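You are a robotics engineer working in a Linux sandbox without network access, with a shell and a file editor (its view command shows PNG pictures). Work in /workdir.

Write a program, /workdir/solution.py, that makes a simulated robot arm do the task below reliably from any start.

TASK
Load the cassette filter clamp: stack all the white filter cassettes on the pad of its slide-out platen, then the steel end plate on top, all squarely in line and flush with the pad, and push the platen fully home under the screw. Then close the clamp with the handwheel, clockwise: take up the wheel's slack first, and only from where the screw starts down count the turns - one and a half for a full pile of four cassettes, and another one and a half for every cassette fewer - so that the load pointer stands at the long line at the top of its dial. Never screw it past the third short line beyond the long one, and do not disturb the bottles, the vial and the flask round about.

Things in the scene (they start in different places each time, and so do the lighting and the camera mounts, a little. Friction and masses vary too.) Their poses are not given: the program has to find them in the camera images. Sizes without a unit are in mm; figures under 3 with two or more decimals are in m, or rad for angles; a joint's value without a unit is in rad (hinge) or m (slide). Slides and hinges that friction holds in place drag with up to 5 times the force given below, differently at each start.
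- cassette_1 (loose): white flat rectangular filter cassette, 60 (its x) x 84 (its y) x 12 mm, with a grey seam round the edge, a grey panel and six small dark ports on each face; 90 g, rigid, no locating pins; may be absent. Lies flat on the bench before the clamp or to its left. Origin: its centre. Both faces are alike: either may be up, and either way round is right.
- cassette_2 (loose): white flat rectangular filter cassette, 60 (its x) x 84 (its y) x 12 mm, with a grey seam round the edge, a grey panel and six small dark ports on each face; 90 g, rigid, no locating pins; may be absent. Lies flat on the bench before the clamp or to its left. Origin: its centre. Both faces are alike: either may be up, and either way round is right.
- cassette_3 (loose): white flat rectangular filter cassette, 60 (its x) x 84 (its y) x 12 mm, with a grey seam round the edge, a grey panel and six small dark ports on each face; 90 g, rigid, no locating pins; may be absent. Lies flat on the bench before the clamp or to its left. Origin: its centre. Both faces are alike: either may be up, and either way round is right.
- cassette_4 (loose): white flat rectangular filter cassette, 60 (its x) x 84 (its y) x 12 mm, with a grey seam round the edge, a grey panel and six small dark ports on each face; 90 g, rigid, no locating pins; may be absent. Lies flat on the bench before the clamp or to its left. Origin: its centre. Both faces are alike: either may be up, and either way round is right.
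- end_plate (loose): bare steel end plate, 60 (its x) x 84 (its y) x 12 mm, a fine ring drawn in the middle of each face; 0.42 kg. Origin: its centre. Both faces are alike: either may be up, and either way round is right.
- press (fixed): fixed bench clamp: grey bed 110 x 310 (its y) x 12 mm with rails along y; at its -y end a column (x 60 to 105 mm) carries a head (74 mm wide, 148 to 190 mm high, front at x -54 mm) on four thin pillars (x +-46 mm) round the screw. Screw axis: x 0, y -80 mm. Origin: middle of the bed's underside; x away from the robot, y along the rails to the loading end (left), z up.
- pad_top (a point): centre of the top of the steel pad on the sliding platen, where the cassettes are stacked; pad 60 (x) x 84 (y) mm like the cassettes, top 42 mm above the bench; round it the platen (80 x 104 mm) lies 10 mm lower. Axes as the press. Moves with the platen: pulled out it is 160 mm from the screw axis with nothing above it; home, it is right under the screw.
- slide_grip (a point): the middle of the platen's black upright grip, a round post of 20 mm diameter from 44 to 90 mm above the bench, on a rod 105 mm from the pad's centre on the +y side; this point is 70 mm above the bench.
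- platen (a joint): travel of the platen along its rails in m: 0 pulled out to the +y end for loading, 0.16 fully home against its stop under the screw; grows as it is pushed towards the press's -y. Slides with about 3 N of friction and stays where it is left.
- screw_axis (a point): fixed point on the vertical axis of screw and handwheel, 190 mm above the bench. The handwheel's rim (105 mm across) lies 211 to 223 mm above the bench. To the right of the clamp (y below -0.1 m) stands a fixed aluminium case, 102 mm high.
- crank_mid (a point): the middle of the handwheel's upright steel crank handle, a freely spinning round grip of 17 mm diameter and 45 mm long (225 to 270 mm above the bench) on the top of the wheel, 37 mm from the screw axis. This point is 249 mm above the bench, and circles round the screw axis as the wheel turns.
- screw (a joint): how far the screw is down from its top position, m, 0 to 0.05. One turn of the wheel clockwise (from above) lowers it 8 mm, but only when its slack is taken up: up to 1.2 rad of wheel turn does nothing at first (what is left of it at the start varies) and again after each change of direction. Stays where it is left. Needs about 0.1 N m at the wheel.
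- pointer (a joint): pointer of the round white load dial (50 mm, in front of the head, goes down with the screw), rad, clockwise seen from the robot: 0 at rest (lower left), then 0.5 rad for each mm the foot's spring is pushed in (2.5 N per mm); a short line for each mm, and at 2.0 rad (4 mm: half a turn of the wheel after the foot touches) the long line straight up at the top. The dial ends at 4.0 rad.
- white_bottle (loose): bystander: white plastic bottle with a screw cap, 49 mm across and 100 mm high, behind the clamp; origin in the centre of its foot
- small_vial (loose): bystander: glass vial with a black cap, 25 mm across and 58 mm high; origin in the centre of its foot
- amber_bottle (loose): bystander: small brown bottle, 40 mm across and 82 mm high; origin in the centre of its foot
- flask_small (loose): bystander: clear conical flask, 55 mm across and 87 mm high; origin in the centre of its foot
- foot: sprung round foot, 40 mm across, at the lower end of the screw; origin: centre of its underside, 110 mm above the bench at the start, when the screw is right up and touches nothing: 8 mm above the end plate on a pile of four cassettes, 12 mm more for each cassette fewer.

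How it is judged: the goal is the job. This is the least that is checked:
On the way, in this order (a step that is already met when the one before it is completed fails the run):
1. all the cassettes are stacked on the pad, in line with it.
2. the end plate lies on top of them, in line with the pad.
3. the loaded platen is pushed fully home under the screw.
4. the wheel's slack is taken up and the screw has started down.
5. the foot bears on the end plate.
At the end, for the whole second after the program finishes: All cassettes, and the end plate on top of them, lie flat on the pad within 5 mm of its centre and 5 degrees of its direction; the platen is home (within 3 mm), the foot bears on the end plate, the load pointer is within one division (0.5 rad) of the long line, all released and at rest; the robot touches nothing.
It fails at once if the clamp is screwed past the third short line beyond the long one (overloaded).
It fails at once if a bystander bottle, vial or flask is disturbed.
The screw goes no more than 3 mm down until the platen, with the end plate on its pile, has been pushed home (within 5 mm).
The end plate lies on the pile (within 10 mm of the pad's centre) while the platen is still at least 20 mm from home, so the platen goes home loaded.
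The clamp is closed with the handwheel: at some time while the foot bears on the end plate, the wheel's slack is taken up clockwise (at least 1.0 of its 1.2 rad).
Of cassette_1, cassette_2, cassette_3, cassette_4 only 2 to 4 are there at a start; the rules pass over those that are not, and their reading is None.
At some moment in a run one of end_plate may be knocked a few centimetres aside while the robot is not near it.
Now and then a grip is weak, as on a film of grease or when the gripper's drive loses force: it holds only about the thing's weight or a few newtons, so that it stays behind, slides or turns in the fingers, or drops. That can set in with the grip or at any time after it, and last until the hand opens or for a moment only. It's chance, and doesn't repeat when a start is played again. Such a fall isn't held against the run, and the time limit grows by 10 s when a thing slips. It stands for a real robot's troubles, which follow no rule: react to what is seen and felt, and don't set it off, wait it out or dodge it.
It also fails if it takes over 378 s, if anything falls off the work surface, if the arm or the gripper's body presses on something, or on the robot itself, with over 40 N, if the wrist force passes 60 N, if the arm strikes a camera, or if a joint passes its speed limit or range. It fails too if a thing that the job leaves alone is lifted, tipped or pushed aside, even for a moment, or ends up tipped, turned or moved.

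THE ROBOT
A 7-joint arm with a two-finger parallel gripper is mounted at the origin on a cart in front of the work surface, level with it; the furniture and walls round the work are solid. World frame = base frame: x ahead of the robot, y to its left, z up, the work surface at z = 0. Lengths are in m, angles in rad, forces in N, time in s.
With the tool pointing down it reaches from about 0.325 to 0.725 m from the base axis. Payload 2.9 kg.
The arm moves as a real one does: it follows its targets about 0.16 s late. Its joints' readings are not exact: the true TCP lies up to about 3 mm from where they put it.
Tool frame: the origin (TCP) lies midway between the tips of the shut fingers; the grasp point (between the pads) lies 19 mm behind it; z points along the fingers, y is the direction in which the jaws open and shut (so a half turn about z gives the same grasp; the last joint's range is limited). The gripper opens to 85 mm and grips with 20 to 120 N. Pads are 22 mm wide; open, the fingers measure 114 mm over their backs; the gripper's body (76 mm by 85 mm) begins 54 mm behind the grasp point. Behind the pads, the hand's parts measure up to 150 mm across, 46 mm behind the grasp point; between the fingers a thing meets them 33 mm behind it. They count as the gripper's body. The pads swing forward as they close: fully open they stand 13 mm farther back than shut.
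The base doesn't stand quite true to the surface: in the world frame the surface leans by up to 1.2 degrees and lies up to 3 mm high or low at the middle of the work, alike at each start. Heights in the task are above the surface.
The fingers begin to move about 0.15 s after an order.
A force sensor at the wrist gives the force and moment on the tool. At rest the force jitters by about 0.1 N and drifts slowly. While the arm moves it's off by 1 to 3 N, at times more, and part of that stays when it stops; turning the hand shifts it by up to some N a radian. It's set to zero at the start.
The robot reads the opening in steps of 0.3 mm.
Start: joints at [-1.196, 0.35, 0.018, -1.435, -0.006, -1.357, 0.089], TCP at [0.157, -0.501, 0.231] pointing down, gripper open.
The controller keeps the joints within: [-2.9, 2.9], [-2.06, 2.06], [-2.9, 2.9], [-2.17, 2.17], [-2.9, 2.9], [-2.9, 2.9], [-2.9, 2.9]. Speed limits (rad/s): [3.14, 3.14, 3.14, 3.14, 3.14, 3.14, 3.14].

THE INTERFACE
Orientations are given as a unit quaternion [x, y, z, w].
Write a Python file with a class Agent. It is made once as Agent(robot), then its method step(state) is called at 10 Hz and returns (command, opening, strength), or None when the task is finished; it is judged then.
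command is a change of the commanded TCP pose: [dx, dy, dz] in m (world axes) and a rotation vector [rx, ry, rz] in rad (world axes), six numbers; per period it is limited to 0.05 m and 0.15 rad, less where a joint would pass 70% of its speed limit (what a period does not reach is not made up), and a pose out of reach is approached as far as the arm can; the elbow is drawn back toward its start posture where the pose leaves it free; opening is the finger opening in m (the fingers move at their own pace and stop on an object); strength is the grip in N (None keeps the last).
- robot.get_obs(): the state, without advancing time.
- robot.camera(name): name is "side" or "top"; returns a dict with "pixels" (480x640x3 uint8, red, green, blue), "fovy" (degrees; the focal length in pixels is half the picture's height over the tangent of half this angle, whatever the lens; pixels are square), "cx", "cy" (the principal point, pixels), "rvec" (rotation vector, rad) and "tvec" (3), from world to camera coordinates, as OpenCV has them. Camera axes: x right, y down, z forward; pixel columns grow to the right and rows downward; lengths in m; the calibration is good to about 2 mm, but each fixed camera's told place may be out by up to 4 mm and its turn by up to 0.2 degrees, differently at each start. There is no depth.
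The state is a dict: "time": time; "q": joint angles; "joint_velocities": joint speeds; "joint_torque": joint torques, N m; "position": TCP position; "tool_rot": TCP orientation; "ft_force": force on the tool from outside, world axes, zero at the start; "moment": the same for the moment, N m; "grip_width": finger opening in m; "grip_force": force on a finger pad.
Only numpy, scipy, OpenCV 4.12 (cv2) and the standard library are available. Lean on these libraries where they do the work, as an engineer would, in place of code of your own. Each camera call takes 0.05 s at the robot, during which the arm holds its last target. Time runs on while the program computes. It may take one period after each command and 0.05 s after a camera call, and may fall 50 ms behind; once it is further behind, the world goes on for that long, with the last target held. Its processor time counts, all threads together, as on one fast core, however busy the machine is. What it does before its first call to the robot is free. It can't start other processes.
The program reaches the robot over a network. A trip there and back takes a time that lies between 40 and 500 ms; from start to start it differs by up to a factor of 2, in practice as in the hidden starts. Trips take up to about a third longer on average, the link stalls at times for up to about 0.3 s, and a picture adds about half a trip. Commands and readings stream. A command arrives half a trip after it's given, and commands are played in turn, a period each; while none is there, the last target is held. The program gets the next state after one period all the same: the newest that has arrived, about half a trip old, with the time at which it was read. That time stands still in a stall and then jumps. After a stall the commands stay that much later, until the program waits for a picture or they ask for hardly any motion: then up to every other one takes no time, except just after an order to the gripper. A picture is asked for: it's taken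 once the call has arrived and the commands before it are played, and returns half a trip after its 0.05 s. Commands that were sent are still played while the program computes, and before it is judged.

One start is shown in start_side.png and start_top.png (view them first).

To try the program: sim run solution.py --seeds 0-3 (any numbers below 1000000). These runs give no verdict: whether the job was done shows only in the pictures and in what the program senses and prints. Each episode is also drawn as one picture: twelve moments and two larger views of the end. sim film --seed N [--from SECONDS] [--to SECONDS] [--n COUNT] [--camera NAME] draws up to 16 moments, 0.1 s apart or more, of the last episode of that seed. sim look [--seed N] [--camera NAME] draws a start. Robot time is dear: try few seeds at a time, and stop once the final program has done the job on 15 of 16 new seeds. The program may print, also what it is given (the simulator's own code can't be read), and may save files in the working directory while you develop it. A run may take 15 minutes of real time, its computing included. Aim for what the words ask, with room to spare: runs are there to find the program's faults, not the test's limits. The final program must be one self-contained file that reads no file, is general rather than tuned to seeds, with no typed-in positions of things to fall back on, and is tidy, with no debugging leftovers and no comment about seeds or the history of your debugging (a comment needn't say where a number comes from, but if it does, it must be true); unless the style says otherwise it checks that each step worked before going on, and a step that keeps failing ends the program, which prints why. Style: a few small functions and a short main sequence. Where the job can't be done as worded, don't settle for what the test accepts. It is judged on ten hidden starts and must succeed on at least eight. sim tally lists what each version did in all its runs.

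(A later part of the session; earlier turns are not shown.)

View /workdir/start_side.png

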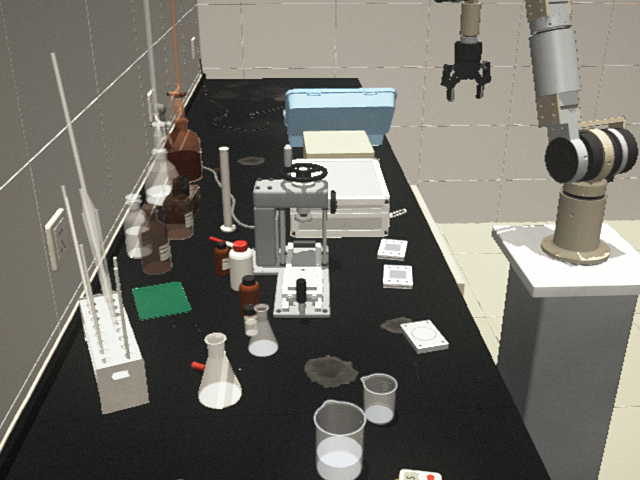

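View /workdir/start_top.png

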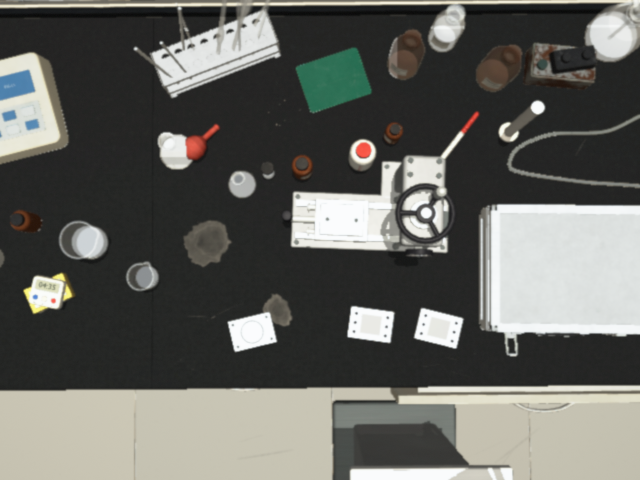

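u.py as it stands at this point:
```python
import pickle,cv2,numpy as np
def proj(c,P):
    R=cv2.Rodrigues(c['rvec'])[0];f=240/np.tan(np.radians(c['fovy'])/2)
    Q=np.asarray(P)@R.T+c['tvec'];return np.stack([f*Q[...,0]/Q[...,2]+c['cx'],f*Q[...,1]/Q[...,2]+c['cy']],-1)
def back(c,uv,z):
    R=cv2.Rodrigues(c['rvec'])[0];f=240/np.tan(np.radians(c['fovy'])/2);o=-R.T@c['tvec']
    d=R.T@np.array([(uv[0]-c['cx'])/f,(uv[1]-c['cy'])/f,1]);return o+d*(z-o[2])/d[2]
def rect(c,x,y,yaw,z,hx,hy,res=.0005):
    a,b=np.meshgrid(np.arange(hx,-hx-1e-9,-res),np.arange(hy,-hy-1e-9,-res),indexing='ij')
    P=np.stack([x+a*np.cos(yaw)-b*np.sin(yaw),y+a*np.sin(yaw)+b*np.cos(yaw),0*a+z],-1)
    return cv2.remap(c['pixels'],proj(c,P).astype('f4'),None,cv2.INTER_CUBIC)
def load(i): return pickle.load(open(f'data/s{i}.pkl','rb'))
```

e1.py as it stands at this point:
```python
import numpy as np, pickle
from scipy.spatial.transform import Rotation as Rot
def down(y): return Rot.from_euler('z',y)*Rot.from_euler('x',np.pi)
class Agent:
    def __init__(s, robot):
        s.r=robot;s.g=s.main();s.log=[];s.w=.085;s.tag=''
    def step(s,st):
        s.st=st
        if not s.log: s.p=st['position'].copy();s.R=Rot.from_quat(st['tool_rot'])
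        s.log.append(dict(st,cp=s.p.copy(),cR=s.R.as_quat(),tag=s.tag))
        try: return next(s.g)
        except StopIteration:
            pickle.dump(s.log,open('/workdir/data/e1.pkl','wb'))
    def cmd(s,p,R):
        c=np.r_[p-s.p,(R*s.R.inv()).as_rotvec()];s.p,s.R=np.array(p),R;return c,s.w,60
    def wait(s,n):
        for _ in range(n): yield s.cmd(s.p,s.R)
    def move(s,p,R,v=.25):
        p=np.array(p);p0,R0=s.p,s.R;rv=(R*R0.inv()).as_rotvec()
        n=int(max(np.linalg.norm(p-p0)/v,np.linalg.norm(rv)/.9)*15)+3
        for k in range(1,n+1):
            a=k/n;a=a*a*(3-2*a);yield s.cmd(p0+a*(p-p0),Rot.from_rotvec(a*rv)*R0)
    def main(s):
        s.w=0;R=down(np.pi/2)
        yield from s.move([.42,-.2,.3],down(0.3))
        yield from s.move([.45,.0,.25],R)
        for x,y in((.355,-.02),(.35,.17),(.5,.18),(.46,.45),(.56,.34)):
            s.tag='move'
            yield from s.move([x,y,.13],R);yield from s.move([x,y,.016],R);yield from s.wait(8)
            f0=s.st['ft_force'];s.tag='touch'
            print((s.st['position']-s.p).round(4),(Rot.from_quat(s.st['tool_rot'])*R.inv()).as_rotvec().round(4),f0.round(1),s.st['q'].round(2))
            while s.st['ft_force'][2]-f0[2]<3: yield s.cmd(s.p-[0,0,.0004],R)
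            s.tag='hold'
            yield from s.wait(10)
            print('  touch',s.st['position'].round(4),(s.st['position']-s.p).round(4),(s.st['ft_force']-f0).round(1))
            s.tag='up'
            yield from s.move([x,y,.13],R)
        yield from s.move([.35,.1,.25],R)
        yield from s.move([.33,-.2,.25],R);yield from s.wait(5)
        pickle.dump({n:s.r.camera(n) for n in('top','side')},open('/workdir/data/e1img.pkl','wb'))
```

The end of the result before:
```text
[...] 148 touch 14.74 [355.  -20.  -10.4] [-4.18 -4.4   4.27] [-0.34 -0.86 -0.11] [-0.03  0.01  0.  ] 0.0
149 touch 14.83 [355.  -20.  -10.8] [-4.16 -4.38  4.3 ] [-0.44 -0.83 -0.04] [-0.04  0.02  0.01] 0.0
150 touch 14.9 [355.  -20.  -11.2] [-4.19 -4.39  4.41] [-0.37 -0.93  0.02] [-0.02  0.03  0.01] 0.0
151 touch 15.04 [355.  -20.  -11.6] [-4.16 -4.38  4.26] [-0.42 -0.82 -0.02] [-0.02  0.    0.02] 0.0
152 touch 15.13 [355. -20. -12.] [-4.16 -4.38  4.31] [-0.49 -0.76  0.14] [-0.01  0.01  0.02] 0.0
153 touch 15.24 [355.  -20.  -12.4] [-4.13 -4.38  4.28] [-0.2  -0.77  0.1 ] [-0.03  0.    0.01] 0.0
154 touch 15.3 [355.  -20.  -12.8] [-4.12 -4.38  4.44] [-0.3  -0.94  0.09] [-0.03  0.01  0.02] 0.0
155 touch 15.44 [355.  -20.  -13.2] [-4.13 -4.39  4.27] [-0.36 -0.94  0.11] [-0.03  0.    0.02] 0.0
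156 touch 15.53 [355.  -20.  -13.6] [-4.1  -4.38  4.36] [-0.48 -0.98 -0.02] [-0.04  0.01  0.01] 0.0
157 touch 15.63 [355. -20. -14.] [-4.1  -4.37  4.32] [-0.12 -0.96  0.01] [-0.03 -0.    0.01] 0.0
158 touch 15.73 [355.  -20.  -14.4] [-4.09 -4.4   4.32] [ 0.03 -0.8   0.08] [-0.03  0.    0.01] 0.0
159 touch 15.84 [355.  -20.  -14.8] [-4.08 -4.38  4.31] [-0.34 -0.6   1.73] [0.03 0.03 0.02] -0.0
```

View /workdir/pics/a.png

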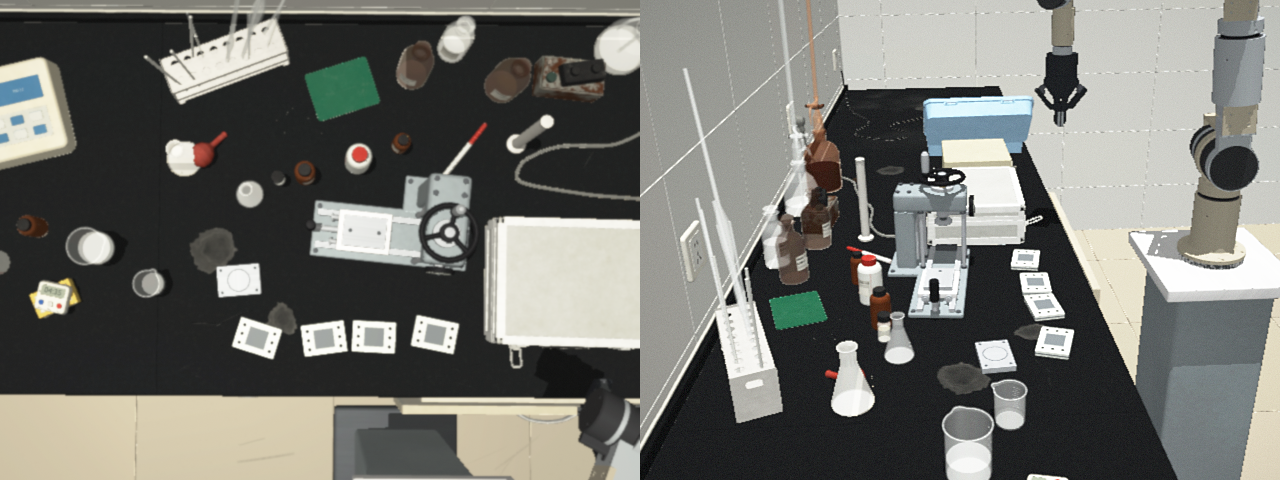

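```bash
cd /workdir; python3 -c "
import pickle,numpy as np,cv2
np.set_printoptions(suppress=True,precision=2,linewidth=200)
L=pickle.load(open('data/e1.pkl','rb'))
H=[i for i in range(1,len(L)) if L[i]['tag']=='hold' and L[i-1]['tag']!='hold']
for h in H[:3]:
  for l in L[h-4:h+9]: print(l['tag'],round(l['time'],2),round(l['cp'][2]*1e3,2),(l['position']-l['cp'])*1e3,l['ft_force'])
  print()
print(np.sort(np.diff([l['time'] for l in L]))[-10:])
"
cat > solution.py <<'E'
"""Load the cassette filter clamp, push its platen home and close it with the handwheel."""
from collections import namedtuple
from itertools import combinations

import cv2
import numpy as np
from scipy import ndimage
from scipy.spatial.transform import Rotation

PERIOD = 0.1
UP = np.array([0.0, 0.0, 1.0])

# Parts and clamp (m); heights are above the bench.
WIDTH, THICK = 0.060, 0.012
PAD_HEIGHT, PAD_DOT_GAP = 0.042, 0.056
POST_FROM_PAD, POST_RADIUS, POST_PUSH_HEIGHT = 0.105, 0.010, 0.068
WHEEL_HEIGHT, CRANK_TOP, CRANK_RADIUS, CRANK_TIP_HEIGHT = 0.223, 0.267, 0.037, 0.245
SLACK = 1.2
MARKS = {"cassette": np.array([(x, y) for x in (-0.018, 0, 0.018) for y in (-0.031, 0.031)]),
         "end plate": np.array([(x, y) for x in (-0.022, 0.022) for y in (-0.034, 0.034)])}

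# Hand (m, N).
OPEN, RELEASE, CRANK_GAP, CRANK_CLEAR = 0.085, 0.076, 0.026, 0.050
TIPS_BACK_OPEN, TIPS_BACK_HOLDING = 0.013, 0.005
FINGER_HALF_WIDTH, TIP_CLEARANCE = 0.011, 0.0015
GRIP = 80.0
LOOK_POSE = np.array([0.36, -0.11, 0.20])

Part = namedtuple("Part", "kind pixel yaw tilt scale")


class Failure(Exception):
    """A step that cannot be made to work."""


def unit(angle):
    return np.array([np.cos(angle), np.sin(angle)])


def wrap(angle, period=2 * np.pi):
    return (angle + period / 2) % period - period / 2


# ---------------------------------------------------------------- seeing

class Bench:
    """The work surface as a plane, fitted to the places where it has been touched."""

    def __init__(self):
        self.touches, self.plane = [], np.zeros(3)

    def height(self, xy):
        return self.plane @ (1.0, xy[0], xy[1])

    def add(self, xy, z):
        self.touches.append((1.0, xy[0], xy[1], z))
        rows = np.vstack([self.touches, [0, 0.03, 0, 0], [0, 0, 0.03, 0]])  # weak pull to level
        self.plane = np.linalg.lstsq(rows[:, :3], rows[:, 3], rcond=None)[0]


class View:
    """A camera picture with its geometry."""

    def __init__(self, shot, bench):
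        self.grey = shot["pixels"].mean(axis=2).astype(np.float32)
        focal = self.grey.shape[0] / 2 / np.tan(np.radians(shot["fovy"]) / 2)
        matrix = np.array([[focal, 0, shot["cx"]], [0, focal, shot["cy"]], [0, 0, 1]])
        turn = Rotation.from_rotvec(shot["rvec"]).as_matrix()
        self.matrix, self.eye, self.bench = matrix @ turn, -turn.T @ shot["tvec"], bench

    def locate(self, pixel, height):
        """World xy of what is seen at a pixel and lies at a height above the bench."""
        ray = np.linalg.solve(self.matrix, (*pixel, 1.0))
        reach = (self.bench.height(self.eye) + height - self.eye[2]) / (ray[2] - self.bench.plane[1:] @ ray[:2])
        return (self.eye + reach * ray)[:2]

    def pixel(self, xy, height):
        xy = np.asarray(xy)
        z = self.bench.plane[0] + xy @ self.bench.plane[1:] + height
        seen = (np.concatenate([xy, z[..., None]], axis=-1) - self.eye) @ self.matrix.T
        return seen[..., :2] / seen[..., 2:]

    def brightness(self, xy, height):
        pixels = np.moveaxis(self.pixel(xy, height), -1, 0)
        return ndimage.map_coordinates(self.grey, pixels[::-1], order=1)

    def dots(self, contrast):
        """Sub-pixel centres of the small dark dots on a light ground."""
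        ground = cv2.erode(self.grey, cv2.circle(np.zeros((7, 7), np.uint8), (3, 3), 3, 1))
        found = (self.grey < (1 - contrast) * ground) & (ground > 60)
        found &= self.grey == cv2.erode(self.grey, np.ones((3, 3)))
        centres = []
        for v, u in np.argwhere(found[3:-3, 3:-3]) + 3:
            dv, du = ndimage.center_of_mass(np.maximum(ground[v, u] - self.grey[v - 2:v + 3, u - 2:u + 3], 0))
            if all(np.hypot(u - 2 + du - a, v - 2 + dv - b) > 2 for a, b in centres):
                centres.append((u - 2 + du, v - 2 + dv))
        return centres


def match_marks(view, points, kind):
    """Yield (misfit, indices, part) for each set of dots that forms the marks of this kind of part."""
    marks = MARKS[kind]
    model = np.c_[marks, np.ones(len(marks))]
    across, along = 2 * marks[-1]
    gaps = np.linalg.norm(points[:, None] - points, axis=2)
    face = np.array([(x, y, 1) for x in (-0.011, 0, 0.011) for y in np.linspace(-0.024, 0.024, 13)])
    for i, j in np.argwhere(np.triu((gaps > 0.6 * across) & (gaps < 1.12 * across))):
        for k in np.flatnonzero((gaps[i] > 0.6 * along) & (gaps[i] < 1.12 * along)):
            axes = np.array([(points[j] - points[i]) / across, (points[k] - points[i]) / along])
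            if abs(axes[0] @ axes[1]) > 0.4:
                continue
            misses = np.linalg.norm((points[i] + (marks - marks[0]) @ axes)[:, None] - points, axis=2)
            if misses.min(axis=1).max() > 0.002:
                continue
            chosen = misses.argmin(axis=1)
            fit = np.linalg.lstsq(model, points[chosen], rcond=None)[0]
            scale, short = np.linalg.svd(fit[:2], compute_uv=False)
            shades = view.brightness(face @ fit, THICK)
            if 0.96 < scale < 1.1 and shades.min() > 0.42 * shades.max():
                yaw = wrap(np.arctan2(fit[1, 1], fit[1, 0]) - np.pi / 2, np.pi)
                part = Part(kind, view.pixel(fit[2], THICK), yaw, np.arccos(short / scale), scale)
                yield np.abs(model @ fit - points[chosen]).max() + 0.02 * (scale - short), set(chosen), part


def find_parts(view):
    """The cassettes and the end plate within the arm's reach, each known by its marks."""
    points = np.array([view.locate(dot, THICK) for dot in view.dots(0.1)])
    points = points[np.linalg.norm(points, axis=1) < 0.8]
    parts, used = [], set()
    for kind in MARKS:
        for _, chosen, part in sorted(match_marks(view, points, kind), key=lambda match: match[0]):
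            if not chosen & used:
                used |= chosen
                parts.append(part)
    return parts


def find_hub(view):
    """Pixel of the handwheel's hub: a bright cap in a black boss, inside a black rim."""
    step = 0.001
    grid = np.stack(np.meshgrid(np.arange(0.3, 0.8, step), np.arange(-0.3, 0.4, step), indexing="ij"), axis=-1)
    radius = np.hypot(*np.mgrid[-52:53, -52:53]) * step
    wheel = ((radius < 0.009) + 0.5 * ((radius > 0.017) & (radius < 0.041))).astype(np.float32)
    score = cv2.matchTemplate(view.brightness(grid, WHEEL_HEIGHT), wheel, cv2.TM_CCOEFF_NORMED)
    if score.max() < 0.35:
        raise Failure("the handwheel is not to be seen")
    i, j = np.add(np.unravel_index(score.argmax(), score.shape), 52)
    near = grid[i - 12:i + 13, j - 12:j + 13]
    cap = view.brightness(near, WHEEL_HEIGHT) * (radius[40:65, 40:65] < 0.0125)
    return view.pixel(near[cap > 0.6 * cap.max()].mean(axis=0), WHEEL_HEIGHT)


def find_crank(view, hub):
    """Angle of the crank round the hub: it stands on the one spoke that has a bright end."""
    angles = np.radians(np.arange(360))
    rays = unit(angles).T
    spokes = sum(view.brightness(hub + r * rays, WHEEL_HEIGHT - 0.004) for r in (0.021, 0.024, 0.027))
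    spokes = ndimage.gaussian_filter1d(np.log(spokes), 6, mode="wrap").reshape(3, 120).sum(axis=0)
    ends = sum(view.brightness(hub + CRANK_RADIUS * rays, z) for z in np.linspace(WHEEL_HEIGHT, CRANK_TOP, 5))
    return angles[max(range(spokes.argmin(), 360, 120), key=lambda i: ends[i])]


def find_pad(view, hub):
    """Pixels of the empty pad's two dots, the one nearer the screw first."""
    best, best_miss = None, 0.01
    for pair in combinations(view.dots(0.15), 2):
        pair = sorted(pair, key=lambda dot: np.linalg.norm(view.locate(dot, PAD_HEIGHT) - hub))
        near, far = (view.locate(dot, PAD_HEIGHT) for dot in pair)
        gap, out = np.linalg.norm(far - near), (near + far) / 2 - hub
        if abs(gap - PAD_DOT_GAP) < 0.002 and 0.12 < np.linalg.norm(out) < 0.175:
            miss = np.linalg.norm(out - np.linalg.norm(out) * (far - near) / gap)
            if miss < best_miss:
                best, best_miss = pair, miss
    if best is None:
        raise Failure("the empty pad is not to be seen at the loading end")
    return best


class Clamp:
    """Where the clamp stands, from the first picture and the bench as it is known by now."""

    def __init__(self, view):
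        self.view, self.hub_pixel = view, find_hub(view)
        self.pad_pixels = find_pad(view, self.hub)
        near, far = (view.locate(dot, PAD_HEIGHT) for dot in self.pad_pixels)
        self.yaw = np.arctan2(*(far - near)[::-1]) - np.pi / 2
        self.x, self.y = unit(self.yaw), unit(self.yaw + np.pi / 2)

    @property
    def hub(self):
        return self.view.locate(self.hub_pixel, WHEEL_HEIGHT)

    def pad(self, height=PAD_HEIGHT):
        """The point at this height on the pad's axis, which leans with the bench."""
        centre = self.view.locate(np.mean(self.pad_pixels, axis=0), PAD_HEIGHT)
        return centre - self.view.bench.plane[1:] * (height - PAD_HEIGHT)


# ---------------------------------------------------------------- moving

class Arm:
    """Motions of the downward-pointing hand, as generators that yield one command a period."""

    def __init__(self, state):
        self.state, self.opening = state, OPEN
        self.target, self.target_yaw = self.position.copy(), self.yaw

    @property
    def position(self):
        return self.state["position"]

    @property
    def yaw(self):
        x_axis = Rotation.from_quat(self.state["tool_rot"]).as_matrix()[:, 0]
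        return np.arctan2(x_axis[1], x_axis[0])

    @property
    def force(self):
        return self.state["ft_force"]

    def holding(self):
        return abs(self.state["grip_width"] - WIDTH) < 0.004

    def command(self, target, yaw):
        change = np.r_[target - self.target, 0, 0, yaw - self.target_yaw]
        self.target, self.target_yaw = np.array(target), yaw
        return change, self.opening, GRIP

    def pause(self, seconds):
        """Hold still; returns the mean force over the last readings."""
        end, forces = self.state["time"] + seconds, []
        while self.state["time"] < end:
            yield self.command(self.target, self.target_yaw)
            forces.append(self.force)
        return np.mean(forces[-3:], axis=0)

    def settle(self, tolerance=0.0007):
        end = self.state["time"] + 2.0
        while self.state["time"] < end and (np.linalg.norm(self.position - self.target) > tolerance
                                            or abs(wrap(self.yaw - self.target_yaw)) > 0.01):
            yield self.command(self.target, self.target_yaw)

    def synchronise(self):
        """Make the tracked target agree with the readings at rest, and stand the hand upright."""
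        yield from self.pause(1.5)
        self.target, self.target_yaw = self.position.copy(), self.yaw
        upright = Rotation.from_euler("xz", [np.pi, self.yaw])
        error = upright * Rotation.from_quat(self.state["tool_rot"]).inv()
        yield np.r_[0, 0, 0, error.as_rotvec()], self.opening, GRIP

    def move(self, xy, z, yaw=None, speed=0.22, abort=lambda: False):
        """Go in a straight line, starting and stopping smoothly."""
        start, start_yaw = self.target, self.target_yaw
        way, turn = np.r_[xy, z] - start, 0.0 if yaw is None else yaw - start_yaw
        length = np.linalg.norm(way)
        steps = int(max(length / speed, np.sqrt(6 * length / 0.8), abs(turn) / 0.9) / PERIOD) + 1
        for t in np.arange(1, steps + 1) / steps:
            if abort():
                return
            share = t * t * (3 - 2 * t)
            yield self.command(start + share * way, start_yaw + share * turn)

    def rise(self, z, **options):
        yield from self.move(self.target[:2], z, **options)

    def feel(self, direction, reach, threshold=3.0, abort=lambda: False):
        """Creep until something resists; returns where, or None. The target never gets far ahead of the
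        reading, which keeps the contact force low whatever the link's delay."""
        yield from self.settle(0.002)
        rest = yield from self.pause(0.25)
        start, gone = self.target, 0.0
        end = self.state["time"] + 2.0 + reach / 0.0015
        while gone < reach and self.state["time"] < end and not abort():
            if (rest - self.force) @ direction > threshold:
                contact = self.position.copy()
                yield self.command(start + ((contact - start) @ direction) * direction, self.target_yaw)
                return contact
            gone = min(gone + 0.0005, (self.position - start) @ direction + 0.0018)
            yield self.command(start + gone * direction, self.target_yaw)
        return None

    def fingers(self, opening):
        """Move the fingers and wait until they have stopped."""
        self.opening = opening
        yield from self.pause(0.4)
        for _ in range(10):
            before = self.state["grip_width"]
            yield from self.pause(0.2)
            if abs(self.state["grip_width"] - before) < 0.0005:
                return


# ---------------------------------------------------------------- the job

class Agent:
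    def __init__(self, robot):
        self.robot, self.arm, self.job = robot, None, self.run()
        self.bench, self.clamp = Bench(), None
        self.offset = np.zeros(2)  # from the camera's coordinates to the arm's

    def step(self, state):
        self.arm = self.arm or Arm(state)
        self.arm.state = state
        return next(self.job, None)

    def run(self):
        try:
            cassettes = yield from self.survey()
            yield from self.stack(cassettes)
            yield from self.push_home()
            yield from self.close_clamp(1.5 + 1.5 * (4 - cassettes))
            print("Done: the clamp is loaded and closed.")
        except Failure as failure:
            print(f"Stopped: {failure}.")

    def picture(self):
        return View(self.robot.camera("top"), self.bench)

    def level(self, height):
        """World z of a height above the bench at the clamp."""
        return self.pad_z - PAD_HEIGHT + height

    def porch(self):
        """The point before the pad through which the hand goes to and from the clamp."""
        return self.clamp.pad() + self.offset - 0.125 * self.clamp.x

    def look(self):
        """Take the hand out of the camera's way and take a picture."""
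        arm = self.arm
        yield from arm.rise(max(arm.target[2], 0.13))
        if (arm.target[:2] - self.porch()) @ self.clamp.x > -0.03:
            yield from arm.move(self.porch(), arm.target[2])
        yield from arm.move(LOOK_POSE[:2], LOOK_POSE[2], np.pi / 2)
        yield from arm.settle(0.02)
        return self.picture()

    def feel_pile(self, highest, lowest):
        """Touch the middle of the pad, or what lies on it, with shut fingers; returns its z."""
        arm = self.arm
        arm.opening = 0.0
        yield from arm.move(self.porch(), 0.14, self.clamp.yaw + np.pi / 2)
        yield from arm.move(self.clamp.pad() + self.offset, 0.14)
        yield from arm.rise(highest)
        contact = yield from arm.feel(-UP, highest - lowest)
        if contact is None:
            raise Failure("nothing was felt where the pad should be")
        return contact[2]

    def survey(self):
        """Find the clamp, count the cassettes and measure the pad's height."""
        arm = self.arm
        view = self.picture()
        self.clamp = Clamp(view)
        kinds = [part.kind for part in find_parts(view)]
        if not 2 <= kinds.count("cassette") <= 4 or kinds.count("end plate") != 1:
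            raise Failure(f"expected 2 to 4 cassettes and an end plate, but saw {kinds}")
        yield from arm.move(LOOK_POSE[:2], LOOK_POSE[2], np.pi / 2)
        yield from arm.synchronise()
        self.pad_z = yield from self.feel_pile(PAD_HEIGHT + 0.012, PAD_HEIGHT - 0.016)
        self.bench.add(self.clamp.pad(), self.pad_z - PAD_HEIGHT)
        return kinds.count("cassette")

    def grip_z(self, underside):
        return underside + TIP_CLEARANCE - TIPS_BACK_HOLDING

    def pick_from_bench(self, view, part):
        arm = self.arm
        arm.opening = OPEN
        xy = view.locate(part.pixel, THICK) + self.offset
        floor = self.bench.height(xy)
        yield from arm.move(xy, 0.09, wrap(part.yaw + 0.35, np.pi) - 0.35 + np.pi / 2)
        yield from arm.rise(floor + 0.018 - TIPS_BACK_OPEN)
        contact = yield from arm.feel(-UP, 0.032)
        if contact is None or contact[2] + TIPS_BACK_OPEN > floor + 0.007:
            return False
        self.bench.add(xy, contact[2] + TIPS_BACK_OPEN)
        yield from arm.move(view.locate(part.pixel, THICK) + self.offset, self.grip_z(contact[2] + TIPS_BACK_OPEN))
        yield from arm.settle()
        yield from arm.fingers(0.0)
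        return arm.holding()

    def carry_to_pile(self, below):
        arm = self.arm
        lost = lambda: not arm.holding()
        low, high = self.grip_z(self.bench.height(arm.target) + 0.025), self.grip_z(self.pad_z + below * THICK + 0.012)
        yield from arm.rise(low, abort=lost)
        yield from arm.move(self.porch(), low, self.clamp.yaw + np.pi / 2, abort=lost)
        yield from arm.rise(high, abort=lost)
        return (yield from self.set_on_pile(below))

    def set_on_pile(self, below):
        arm = self.arm
        lost = lambda: not arm.holding()
        z = self.grip_z(self.pad_z + below * THICK)
        yield from arm.move(self.clamp.pad(PAD_HEIGHT + (below + 1) * THICK) + self.offset, arm.target[2],
                            self.clamp.yaw + np.pi / 2, abort=lost)
        contact = yield from arm.feel(-UP, arm.target[2] - z + 0.004, abort=lost)
        print("set", arm.state["time"], None if contact is None else contact[2] - z)
        placed = contact is not None and abs(contact[2] - z) < 0.003 and arm.holding()
        yield from arm.fingers(RELEASE)
        return placed

    def straighten(self, xy, yaw, below):
        arm = self.arm
        arm.opening = OPEN
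        z = self.grip_z(self.pad_z + below * THICK)
        yield from arm.move(self.porch(), 0.14, yaw + np.pi / 2)
        yield from arm.move(xy + self.offset, 0.14)
        yield from arm.rise(z + 0.0005)
        yield from arm.settle()
        yield from arm.fingers(0.0)
        yield from arm.rise(z + 0.004)
        return (yield from self.set_on_pile(below))

    def stack(self, cassettes):
        clamp, placed = self.clamp, False
        for _ in range(14):
            view = yield from self.look()
            parts = find_parts(view)
            loose = [p for p in parts if np.linalg.norm(view.locate(p.pixel, 0.07) - clamp.pad()) > 0.05]
            count = cassettes + 1 - len(loose)
            print(round(self.arm.state["time"], 1), count, [(p.kind[0], view.locate(p.pixel, THICK).round(3), round(p.tilt, 2), round(p.scale, 3)) for p in parts])
            if count:
                top, = [p for p in parts if not any(p is q for q in loose)]
                xy = view.locate(top.pixel, PAD_HEIGHT + count * THICK)
                error, twist = xy - clamp.pad(PAD_HEIGHT + count * THICK), wrap(top.yaw - clamp.yaw, np.pi)
                print("  error", round(1e3 * error @ clamp.x, 2), round(1e3 * error @ clamp.y, 2), np.degrees(twist).round(2), self.offset, self.bench.plane)
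                if placed:
                    self.offset = self.offset - (error @ clamp.x) * clamp.x
                if np.linalg.norm(error) > 0.0015 or abs(twist) > np.radians(1.5):
                    placed = yield from self.straighten(xy, clamp.yaw + twist, count - 1)
                    continue
            if not loose:
                return
            part = min(loose, key=lambda p: (p.kind != "cassette", np.linalg.norm(view.locate(p.pixel, THICK) - self.porch())))
            placed = (yield from self.pick_from_bench(view, part)) and (yield from self.carry_to_pile(count))
            if not placed:
                yield from self.arm.fingers(OPEN)
        raise Failure("the pile could not be built")

    def push_home(self):
        arm, clamp = self.arm, self.clamp
        arm.opening = 0.0
        inward = -np.r_[clamp.y, self.bench.plane[1:] @ clamp.y]
        behind = clamp.pad(POST_PUSH_HEIGHT) + (POST_FROM_PAD + POST_RADIUS + FINGER_HALF_WIDTH) * clamp.y
        travel = (clamp.pad(WHEEL_HEIGHT) - clamp.hub) @ clamp.y
        yield from arm.move(self.porch(), 0.14, clamp.yaw + np.pi / 2)
        yield from arm.move(behind + self.offset + 0.015 * clamp.y, 0.14)
        yield from arm.rise(self.level(POST_PUSH_HEIGHT))
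        touch = yield from arm.feel(inward, 0.03, threshold=1.5)
        if touch is None:
            raise Failure("the platen's grip was not felt")
        self.offset = self.offset + ((touch[:2] - behind - self.offset) @ clamp.y) * clamp.y
        goal = touch + (travel - 0.006) * inward
        yield from arm.move(goal[:2], goal[2], speed=0.04)
        stop = yield from arm.feel(inward, 0.014, threshold=12)
        print("push", self.offset, travel, None if stop is None else (stop - touch) @ inward)
        yield from arm.move(arm.target[:2] + 0.02 * clamp.y, arm.target[2])
        yield from arm.rise(0.14)

    def close_clamp(self, turns):
        arm, clamp = self.arm, self.clamp
        view = yield from self.look()
        angle, centre = find_crank(view, clamp.hub), clamp.hub + self.offset
        print("crank", angle)
        above, z = self.level(CRANK_TOP + 0.025), self.level(CRANK_TIP_HEIGHT)
        arm.opening = CRANK_CLEAR
        yield from arm.rise(above)
        yield from arm.move(centre + CRANK_RADIUS * unit(angle), above, angle)
        yield from arm.rise(z)
        yield from arm.fingers(CRANK_GAP)
        self.crank = centre
        for k in range(90):
            angle -= 0.025
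            yield arm.command(np.r_[centre + CRANK_RADIUS * unit(angle), z], angle)
        yield from arm.pause(1)
        for stroke in range(2):
            yield from arm.fingers(CRANK_CLEAR)
            yield from arm.move(arm.target[:2], z, wrap(angle - 0.9, np.pi) + 0.9)
            yield from arm.fingers(CRANK_GAP)
            for k in range(39):
                angle -= np.pi / 39
                yield arm.command(np.r_[centre + CRANK_RADIUS * unit(angle), z], arm.target_yaw - np.pi / 39)
            yield from arm.pause(1)
        yield from arm.fingers(CRANK_CLEAR)
        yield from arm.rise(above)
        yield from arm.move(LOOK_POSE[:2], above, np.pi / 2)
        yield from arm.settle()
        print("crank", find_crank(self.picture(), clamp.hub), wrap(angle))
        self.robot.camera("side")
E
cat > tv.py <<'E'
from solution import *
from u import load
import time
for i in range(12):
    t=time.time();b=Bench();b.plane=np.array([-.012,.01,.0135]);v=View(load(i)['top'],b);c=Clamp(v);P=find_parts(v)
    d=c.pad(WHEEL_HEIGHT)-c.hub
    print(i,c.hub.round(3),np.degrees(c.yaw).round(1),round(d@c.x*1e3,1),round(d@c.y*1e3,1),round(np.degrees(find_crank(v,c.hub)-c.yaw)),[(p.kind[0],round(p.tilt,2),round(p.scale,3)) for p in P],round(time.time()-t,2))
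E
python3 tv.py | sed 's/np.float64//g'
```

```text
touch 15.63 -14.0 [-4.1  -4.37  4.32] [-0.12 -0.96  0.01]
touch 15.73 -14.4 [-4.09 -4.4   4.32] [ 0.03 -0.8   0.08]
touch 15.84 -14.8 [-4.08 -4.38  4.31] [-0.34 -0.6   1.73]
touch 15.94 -15.2 [-4.08 -4.37  4.64] [-0.45 -0.03  8.67]
hold 16.03 -15.2 [-4.13 -4.38  4.57] [-0.38  0.26 14.18]
hold 16.12 -15.2 [-4.11 -4.38  4.56] [-0.38  0.66 18.8 ]
hold 16.21 -15.2 [-4.12 -4.38  4.52] [-0.99  1.03 23.28]
hold 16.34 -15.2 [-4.12 -4.39  4.5 ] [-1.22  1.13 25.07]
hold 16.4 -15.2 [-4.12 -4.37  4.5 ] [-1.4   1.14 25.33]
hold 16.53 -15.2 [-4.11 -4.39  4.5 ] [-1.46  1.16 25.58]
hold 16.64 -15.2 [-4.12 -4.36  4.51] [-1.39  1.24 25.6 ]
hold 16.72 -15.2 [-4.13 -4.39  4.5 ] [-1.38  1.29 25.67]
hold 16.83 -15.2 [-4.09 -4.38  4.52] [-1.41  1.22 25.52]

touch 28.42 -13.2 [-4.28 -4.53  5.03] [-0.74 -0.54  2.64]
touch 28.42 -13.6 [-4.28 -4.53  5.43] [-0.74 -0.54  2.64]
touch 28.42 -14.0 [-4.28 -4.53  5.83] [-0.74 -0.54  2.64]
touch 28.73 -14.4 [-4.3  -4.56  6.09] [-1.69 -0.95 17.79]
hold 28.83 -14.4 [-4.27 -4.54  6.07] [-2.73 -1.43 23.32]
hold 28.93 -14.4 [-4.26 -4.51  6.03] [-3.92 -1.68 28.23]
hold 29.04 -14.4 [-4.24 -4.51  6.01] [-5.2  -1.56 33.54]
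hold 29.12 -14.4 [-4.26 -4.51  5.97] [-6.06 -1.58 37.41]
hold 29.23 -14.4 [-4.23 -4.51  5.97] [-7.01 -1.8  39.97]
hold 29.33 -14.4 [-4.25 -4.53  5.95] [-7.03 -1.73 40.56]
hold 29.43 -14.4 [-4.24 -4.52  5.97] [-7.05 -1.7  40.7 ]
hold 29.52 -14.4 [-4.25 -4.51  5.94] [-7.05 -1.55 40.73]
hold 29.62 -14.4 [-4.25 -4.49  5.97] [-7.11 -1.63 40.69]

touch 40.33 -10.4 [-4.33 -4.41  4.74] [-0.14 -0.59  0.06]
touch 40.4 -10.8 [-4.31 -4.36  4.86] [-0.15 -0.53  0.21]
touch 40.52 -11.2 [-4.32 -4.43  4.86] [-0.51 -0.49  1.76]
touch 40.62 -11.6 [-4.31 -4.41  5.23] [-0.64 -0.22  4.55]
hold 40.73 -11.6 [-4.35 -4.35  5.16] [-0.79 -0.04  7.55]
hold 40.83 -11.6 [-4.34 -4.43  5.14] [-1.54 -0.03 10.4 ]
hold 40.92 -11.6 [-4.33 -4.42  5.12] [-2.22 -0.12 12.88]
hold 41.02 -11.6 [-4.31 -4.4   5.13] [-3.12 -0.22 15.11]
hold 41.14 -11.6 [-4.3  -4.41  5.12] [-3.43 -0.42 15.78]
hold 41.23 -11.6 [-4.3  -4.4   5.09] [-3.46 -0.59 15.85]
hold 41.33 -11.6 [-4.29 -4.44  5.11] [-3.49 -0.52 15.95]
hold 41.43 -11.6 [-4.28 -4.4   5.12] [-3.46 -0.59 15.87]
hold 41.51 -11.6 [-4.29 -4.39  5.1 ] [-3.52 -0.58 15.94]

[0.17 0.18 0.22 0.23 0.24 0.25 0.28 0.28 0.28 0.31]
Traceback (most recent call last):
  File "/workdir/tv.py", line 5, in <module>
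    t=time.time();b=Bench();b.plane=np.array([-.012,.01,.0135]);v=View(load(i)['top'],b);c=Clamp(v);P=find_parts(v)
                                                                                           ~~~~~^^^
  File "/workdir/solution.py", line 184, in __init__
    self.pad_pixels = find_pad(view, self.hub)
                      ~~~~~~~~^^^^^^^^^^^^^^^^
  File "/workdir/solution.py", line 175, in find_pad
    raise Failure("the empty pad is not to be seen at the loading end")
solution.Failure: the empty pad is not to be seen at the loading end
```

```bash
cd /workdir; cat > t2.py <<'E'
from solution import *
from u import load
for i in range(12):
    b=Bench();b.plane=np.array([-.012,.01,.0135]);v=View(load(i)['top'],b);h=find_hub(v)
    H=v.locate(h,WHEEL_HEIGHT);print(i,h.round(1),H.round(3),[v.locate(d,.042).round(4) for d in v.dots(.15) if np.linalg.norm(v.locate(d,.042)-H-[0,.15])<.06])
E
python3 t2.py
```

```text
0 [373.8 320.4] [0.439 0.118] [array([0.4396, 0.3236]), array([0.4317, 0.2112]), array([0.4301, 0.2718]), array([0.4127, 0.2716]), array([0.3983, 0.3114]), array([0.3951, 0.271 ])]
1 [434.5 334.2] [0.447 0.032] [array([0.4502, 0.1919]), array([0.4511, 0.1528]), array([0.4327, 0.1895]), array([0.4333, 0.1534]), array([0.4152, 0.1872]), array([0.4159, 0.1543])]
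2 [430.8 322.3] [0.442 0.026] [array([0.4523, 0.1415]), array([0.4353, 0.1461]), array([0.4315, 0.2013]), array([0.4183, 0.1507]), array([0.4144, 0.2049]), array([0.397 , 0.2088])]
3 [443.6 223.6] [0.613 0.   ] [array([0.6135, 0.1078]), array([0.6118, 0.1644])]
4 [421.8 220.4] [0.625 0.033] [array([0.6354, 0.2079]), array([0.633 , 0.1518])]
5 [428.4 230.5] [0.622 0.019] [array([0.6399, 0.2034]), array([0.6347, 0.1479])]
6 [433.7 221.8] [0.623 0.007] [array([0.6289, 0.171 ]), array([0.6275, 0.1151])]
7 [431.  328.4] [0.441 0.019] [array([0.4311, 0.1931]), array([0.4136, 0.1917]), array([0.3961, 0.1902])]
8 [410.9 215.7] [0.622 0.037] [array([0.6343, 0.2049]), array([0.6311, 0.1495])]
9 [379.8 334.8] [0.433 0.123] [array([0.4451, 0.3284]), array([0.428, 0.324]), array([0.4251, 0.2769]), array([0.4107, 0.3197]), array([0.3838, 0.2649])]
10 [356.  326.7] [0.437 0.135] [array([0.4413, 0.2663]), array([0.4359, 0.3288]), array([0.4237, 0.2679]), array([0.4187, 0.3252]), array([0.4062, 0.2698]), array([0.4013, 0.3219])]
11 [430.1 349.6] [0.426 0.029] [array([0.4554, 0.1396]), array([0.4381, 0.1434]), array([0.434 , 0.1928]), array([0.4209, 0.1472]), array([0.4164, 0.1927]), array([0.3984, 0.1925])]
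```

```bash
cd /workdir; python3 - <<'E'
s=open('solution.py').read()
s=s.replace('''    score = cv2.matchTemplate(view.brightness(grid, WHEEL_HEIGHT), wheel, cv2.TM_CCOEFF_NORMED)
''','''    detail = [image - cv2.GaussianBlur(image, (0, 0), 6) for image in (np.log(view.brightness(grid, WHEEL_HEIGHT) + 20), wheel)]
    score = cv2.matchTemplate(*detail, cv2.TM_CCOEFF_NORMED)
    i,j=np.unravel_index(score.argmax(), score.shape);s2=score.copy();s2[max(i-20,0):i+20,max(j-20,0):j+20]=0;print(score.max(),s2.max()) #DBG
''')
open('solution.py','w').write(s)
E
python3 tv.py | sed 's/np.float64//g'; sed -i '/#DBG/d' solution.py
```

```text
0.53126806 0.21769322
0 [0.627 0.044] 5.2 0.6 145.2 335 [('c', (0.07), (0.999)), ('c', (0.09), (1.001)), ('c', (0.06), (0.998)), ('c', (0.14), (1.005)), ('e', (0.09), (1.001))] 0.44
0.5014459 0.23595898
1 [0.62  0.006] -5.8 0.4 133.8 348 [('c', (0.07), (1.0)), ('c', (0.06), (1.002)), ('c', (0.07), (1.0)), ('c', (0.09), (1.001)), ('e', (0.09), (1.002))] 0.27
0.4613696 0.22380197
2 [0.612 0.008] -4.9 0.5 150.6 334 [('c', (0.04), (1.002)), ('c', (0.09), (1.001)), ('c', (0.09), (1.003)), ('c', (0.12), (1.003)), ('e', (0.07), (1.005))] 0.26
0.45609048 0.21321312
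3 [0.613 0.   ] 1.6 1.7 133.5 353 [('c', (0.06), (1.002)), ('c', (0.1), (1.002)), ('e', (0.09), (1.002))] 0.2
0.48030704 0.21800235
4 [0.625 0.033] -2.4 1.0 144.7 333 [('c', (0.07), (0.998)), ('c', (0.08), (0.998)), ('c', (0.11), (1.001)), ('c', (0.08), (1.0)), ('e', (0.08), (1.0))] 0.26
0.5137126 0.20613812
5 [0.622 0.019] -5.4 -0.9 154.4 349 [('c', (0.09), (0.997)), ('c', (0.09), (0.999)), ('c', (0.1), (0.998)), ('e', (0.09), (1.001))] 0.25
0.5291144 0.20208335
6 [0.623 0.007] -1.4 0.5 133.6 357 [('c', (0.08), (1.0)), ('c', (0.1), (1.002)), ('e', (0.1), (1.003))] 0.19
0.47198159 0.22144942
7 [0.621 0.04 ] 3.2 0.3 145.3 322 [('c', (0.07), (1.001)), ('c', (0.04), (0.999)), ('c', (0.1), (1.004)), ('e', (0.09), (1.002))] 0.22
0.4884178 0.21912244
8 [0.622 0.037] -3.3 0.4 138.1 355 [('c', (0.03), (0.996)), ('c', (0.06), (1.0)), ('c', (0.08), (1.0)), ('c', (0.08), (1.001)), ('e', (0.08), (1.001))] 0.27
0.47281912 0.21524413
9 [0.641 0.008] 3.0 0.4 137.4 344 [('c', (0.08), (1.003)), ('c', (0.08), (1.0)), ('c', (0.07), (1.0)), ('c', (0.09), (1.003)), ('e', (0.09), (1.005))] 0.26
0.5167243 0.21913855
10 [0.628 0.004] -4.0 1.1 147.6 330 [('c', (0.05), (1.0)), ('c', (0.08), (0.999)), ('c', (0.09), (1.001)), ('e', (0.13), (1.001))] 0.22
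0.52257144 0.21739034
11 [0.6   0.016] -5.4 0.2 139.1 342 [('c', (0.09), (1.001)), ('c', (0.11), (0.999)), ('c', (0.12), (1.005)), ('c', (0.1), (1.001)), ('e', (0.07), (1.002))] 0.28
```

```bash
cd /workdir; sed -i 's/0.12 < np.linalg.norm(out)/0.11 < np.linalg.norm(out)/' solution.py
cat > tail.py <<'E'


import pickle, time as _t, traceback
_Base = Agent
class Agent(_Base):
    def __init__(s, robot):
        s.log=[]; s.pics=[]
        class R:
            def camera(_, n):
                c=robot.camera(n); s.pics.append((s.log[-1]['time'],n,c)); return c
            def get_obs(_): return robot.get_obs()
        super().__init__(R()); s.name=None
    def dump(s):
        pickle.dump((s.log,s.pics),open(s.name,'wb'))
    def step(s, st):
        if s.name is None:
            s.name='/workdir/data/run_%d.pkl'%(_t.time_ns()//1000%10**10); print(s.name)
        s.log.append(dict(st))
        try: r=super().step(st)
        except Exception:
            print(traceback.format_exc()); r=None
        g=s.job; names=[]
        while g is not None and hasattr(g,'gi_code'): names.append(g.gi_code.co_name); g=g.gi_yieldfrom
        s.log[-1].update(tag='/'.join(names[1:]),target=s.arm.target.copy(),yaw=s.arm.yaw,tyaw=s.arm.target_yaw,opening=s.arm.opening)
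        if r is None or (len(s.log)%300==0): s.dump()
        return r
E
cat > dev.sh <<'E'
cat solution.py tail.py $2 > dev.py; sim run dev.py --seeds $1 | sed 's/np.float64//g; s/array//g'
E
sh dev.sh 3-4
```

```text
seed 3: stopped at 128.01 s: the arm or the gripper's body pressed on something with over 40 N (128.01 s, 0.08 s of it while the program computed)
  peaks (forces smoothed over 0.04 s; joint_speed as a share of its limit): {'wrist_N': 49.82, 'joint_speed': 0.7}
  printed:
    /workdir/data/run_9876091989.pkl
    18.9 0 [('c', ([0.521, 0.453]), (0.07), (1.007)), ('c', ([0.415, 0.228]), (0.1), (1.002)), ('e', ([0.412, 0.35 ]), (0.06), (1.003))]
    set 38.8667 -0.0010827696398804584
    43.4 1 [('c', ([0.521, 0.454]), (0.07), (1.007)), ('c', ([0.615, 0.135]), (0.11), (1.038)), ('e', ([0.368, 0.346]), (0.06), (1.004))]
      error -0.14 0.45 0.77 [0. 0.] [-0.00690072  0.00246322 -0.00114625]
    set 63.3083 0.0013152888349649908
    67.7 2 [('c', ([0.616, 0.133]), (0.07), (1.042)), ('e', ([0.368, 0.346]), (0.09), (1.004))]
      error -0.38 -0.34 0.08 [1.39196842e-04 3.86462527e-06] [-0.01222073  0.00826132  0.01184638]
    set 88.6083 0.0015006301500088137
    93.4 3 [('e', ([0.617, 0.133]), (0.07), (1.051))]
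      error 0.0 0.11 0.09 [5.19997467e-04 1.44370758e-05] [-0.01277631  0.00927179  0.0117971 ]
    push [0.00039358 0.00447327] 0.13392250157204802 None
    crank 6.19591884457987
seed 4: stopped at 201.64 s: the arm or the gripper's body pressed on something with over 40 N (201.64 s, 0.06 s of it while the program computed)
  peaks (forces smoothed over 0.04 s; joint_speed as a share of its limit): {'wrist_N': 46.06, 'joint_speed': 0.71}
  printed:
    /workdir/data/run_9876341213.pkl
    19.7 0 [('c', ([0.43 , 0.113]), (0.1), (0.995)), ('c', ([ 0.424, -0.01 ]), (0.11), (0.996)), ('c', ([0.423, 0.362]), (0.12), (1.0)), ('e', ([0.412, 0.239]), (0.1), (1.001))]
    set 40.1917 0.001425940390192726
    45.2 1 [('c', ([ 0.424, -0.011]), (0.09), (0.998)), ('c', ([0.636, 0.173]), (0.1), (1.03)), ('c', ([0.423, 0.362]), (0.11), (1.001)), ('e', ([0.411, 0.239]), (0.09), (1.003))]
      error -4.94 -1.67 0.62 [0. 0.] [-0.01284556  0.01172655  0.00353822]
    set 53.8167 0.0014555021739830823
    58.6 1 [('c', ([ 0.424, -0.011]), (0.09), (0.998)), ('c', ([0.423, 0.362]), (0.11), (1.001)), ('c', ([0.641, 0.176]), (0.1), (1.029)), ('e', ([0.411, 0.239]), (0.1), (1.003))]
      error 0.57 1.39 -0.14 [ 0.00491674 -0.00046653] [-0.01284556  0.01172655  0.00353822]
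    set 68.6917 -0.0010231241704572944
    73.5 1 [('c', ([ 0.424, -0.011]), (0.09), (0.998)), ('c', ([0.423, 0.362]), (0.11), (1.001)), ('c', ([0.64 , 0.175]), (0.13), (1.029)), ('e', ([0.411, 0.239]), (0.09), (1.003))]
      error -0.53 0.26 0.37 [ 0.00435015 -0.00041277] [-0.01284556  0.01172655  0.00353822]
    set 94.65 0.0012040854812891341
    99.5 2 [('c', ([0.642, 0.174]), (0.07), (1.04)), ('c', ([ 0.424, -0.011]), (0.1), (0.999)), ('e', ([0.411, 0.239]), (0.09), (1.002))]
      error -0.13 -0.61 -0.11 [ 0.00487415 -0.00046249] [-0.01267914  0.0093975   0.01109207]
    set 119.9667 0.0007196418772350693
    124.6 3 [('c', ([0.642, 0.172]), (0.09), (1.046)), ('e', ([0.411, 0.239]), (0.1), (1.002))]
      error -0.04 -1.8 0.39 [ 0.00500458 -0.00047486] [-0.01297514  0.0097139   0.01162571]
    set 135.25 None
    139.7 3 [('c', ([0.642, 0.173]), (0.04), (1.047)), ('e', ([0.411, 0.239]), (0.09), (1.002))]
      error -0.15 -1.01 0.25 [ 0.00504128 -0.00047834] [-0.01297514  0.0097139   0.01162571]
    set 159.8333 0.001361511093933565
    164.5 4 [('e', ([0.644, 0.173]), (0.09), (1.058))]
      error 0.1 -0.67 -0.25 [ 0.00504128 -0.00047834] [-0.01299162  0.009746    0.0116075 ]
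    push [ 0.00494659 -0.00040001] 0.15488715324692365 None
    crank 6.003932626860494
seed 3 drawn, picture: /workdir/pics/film_16_3.png
seed 4 drawn, picture: /workdir/pics/film_16_4.png
2 run
```

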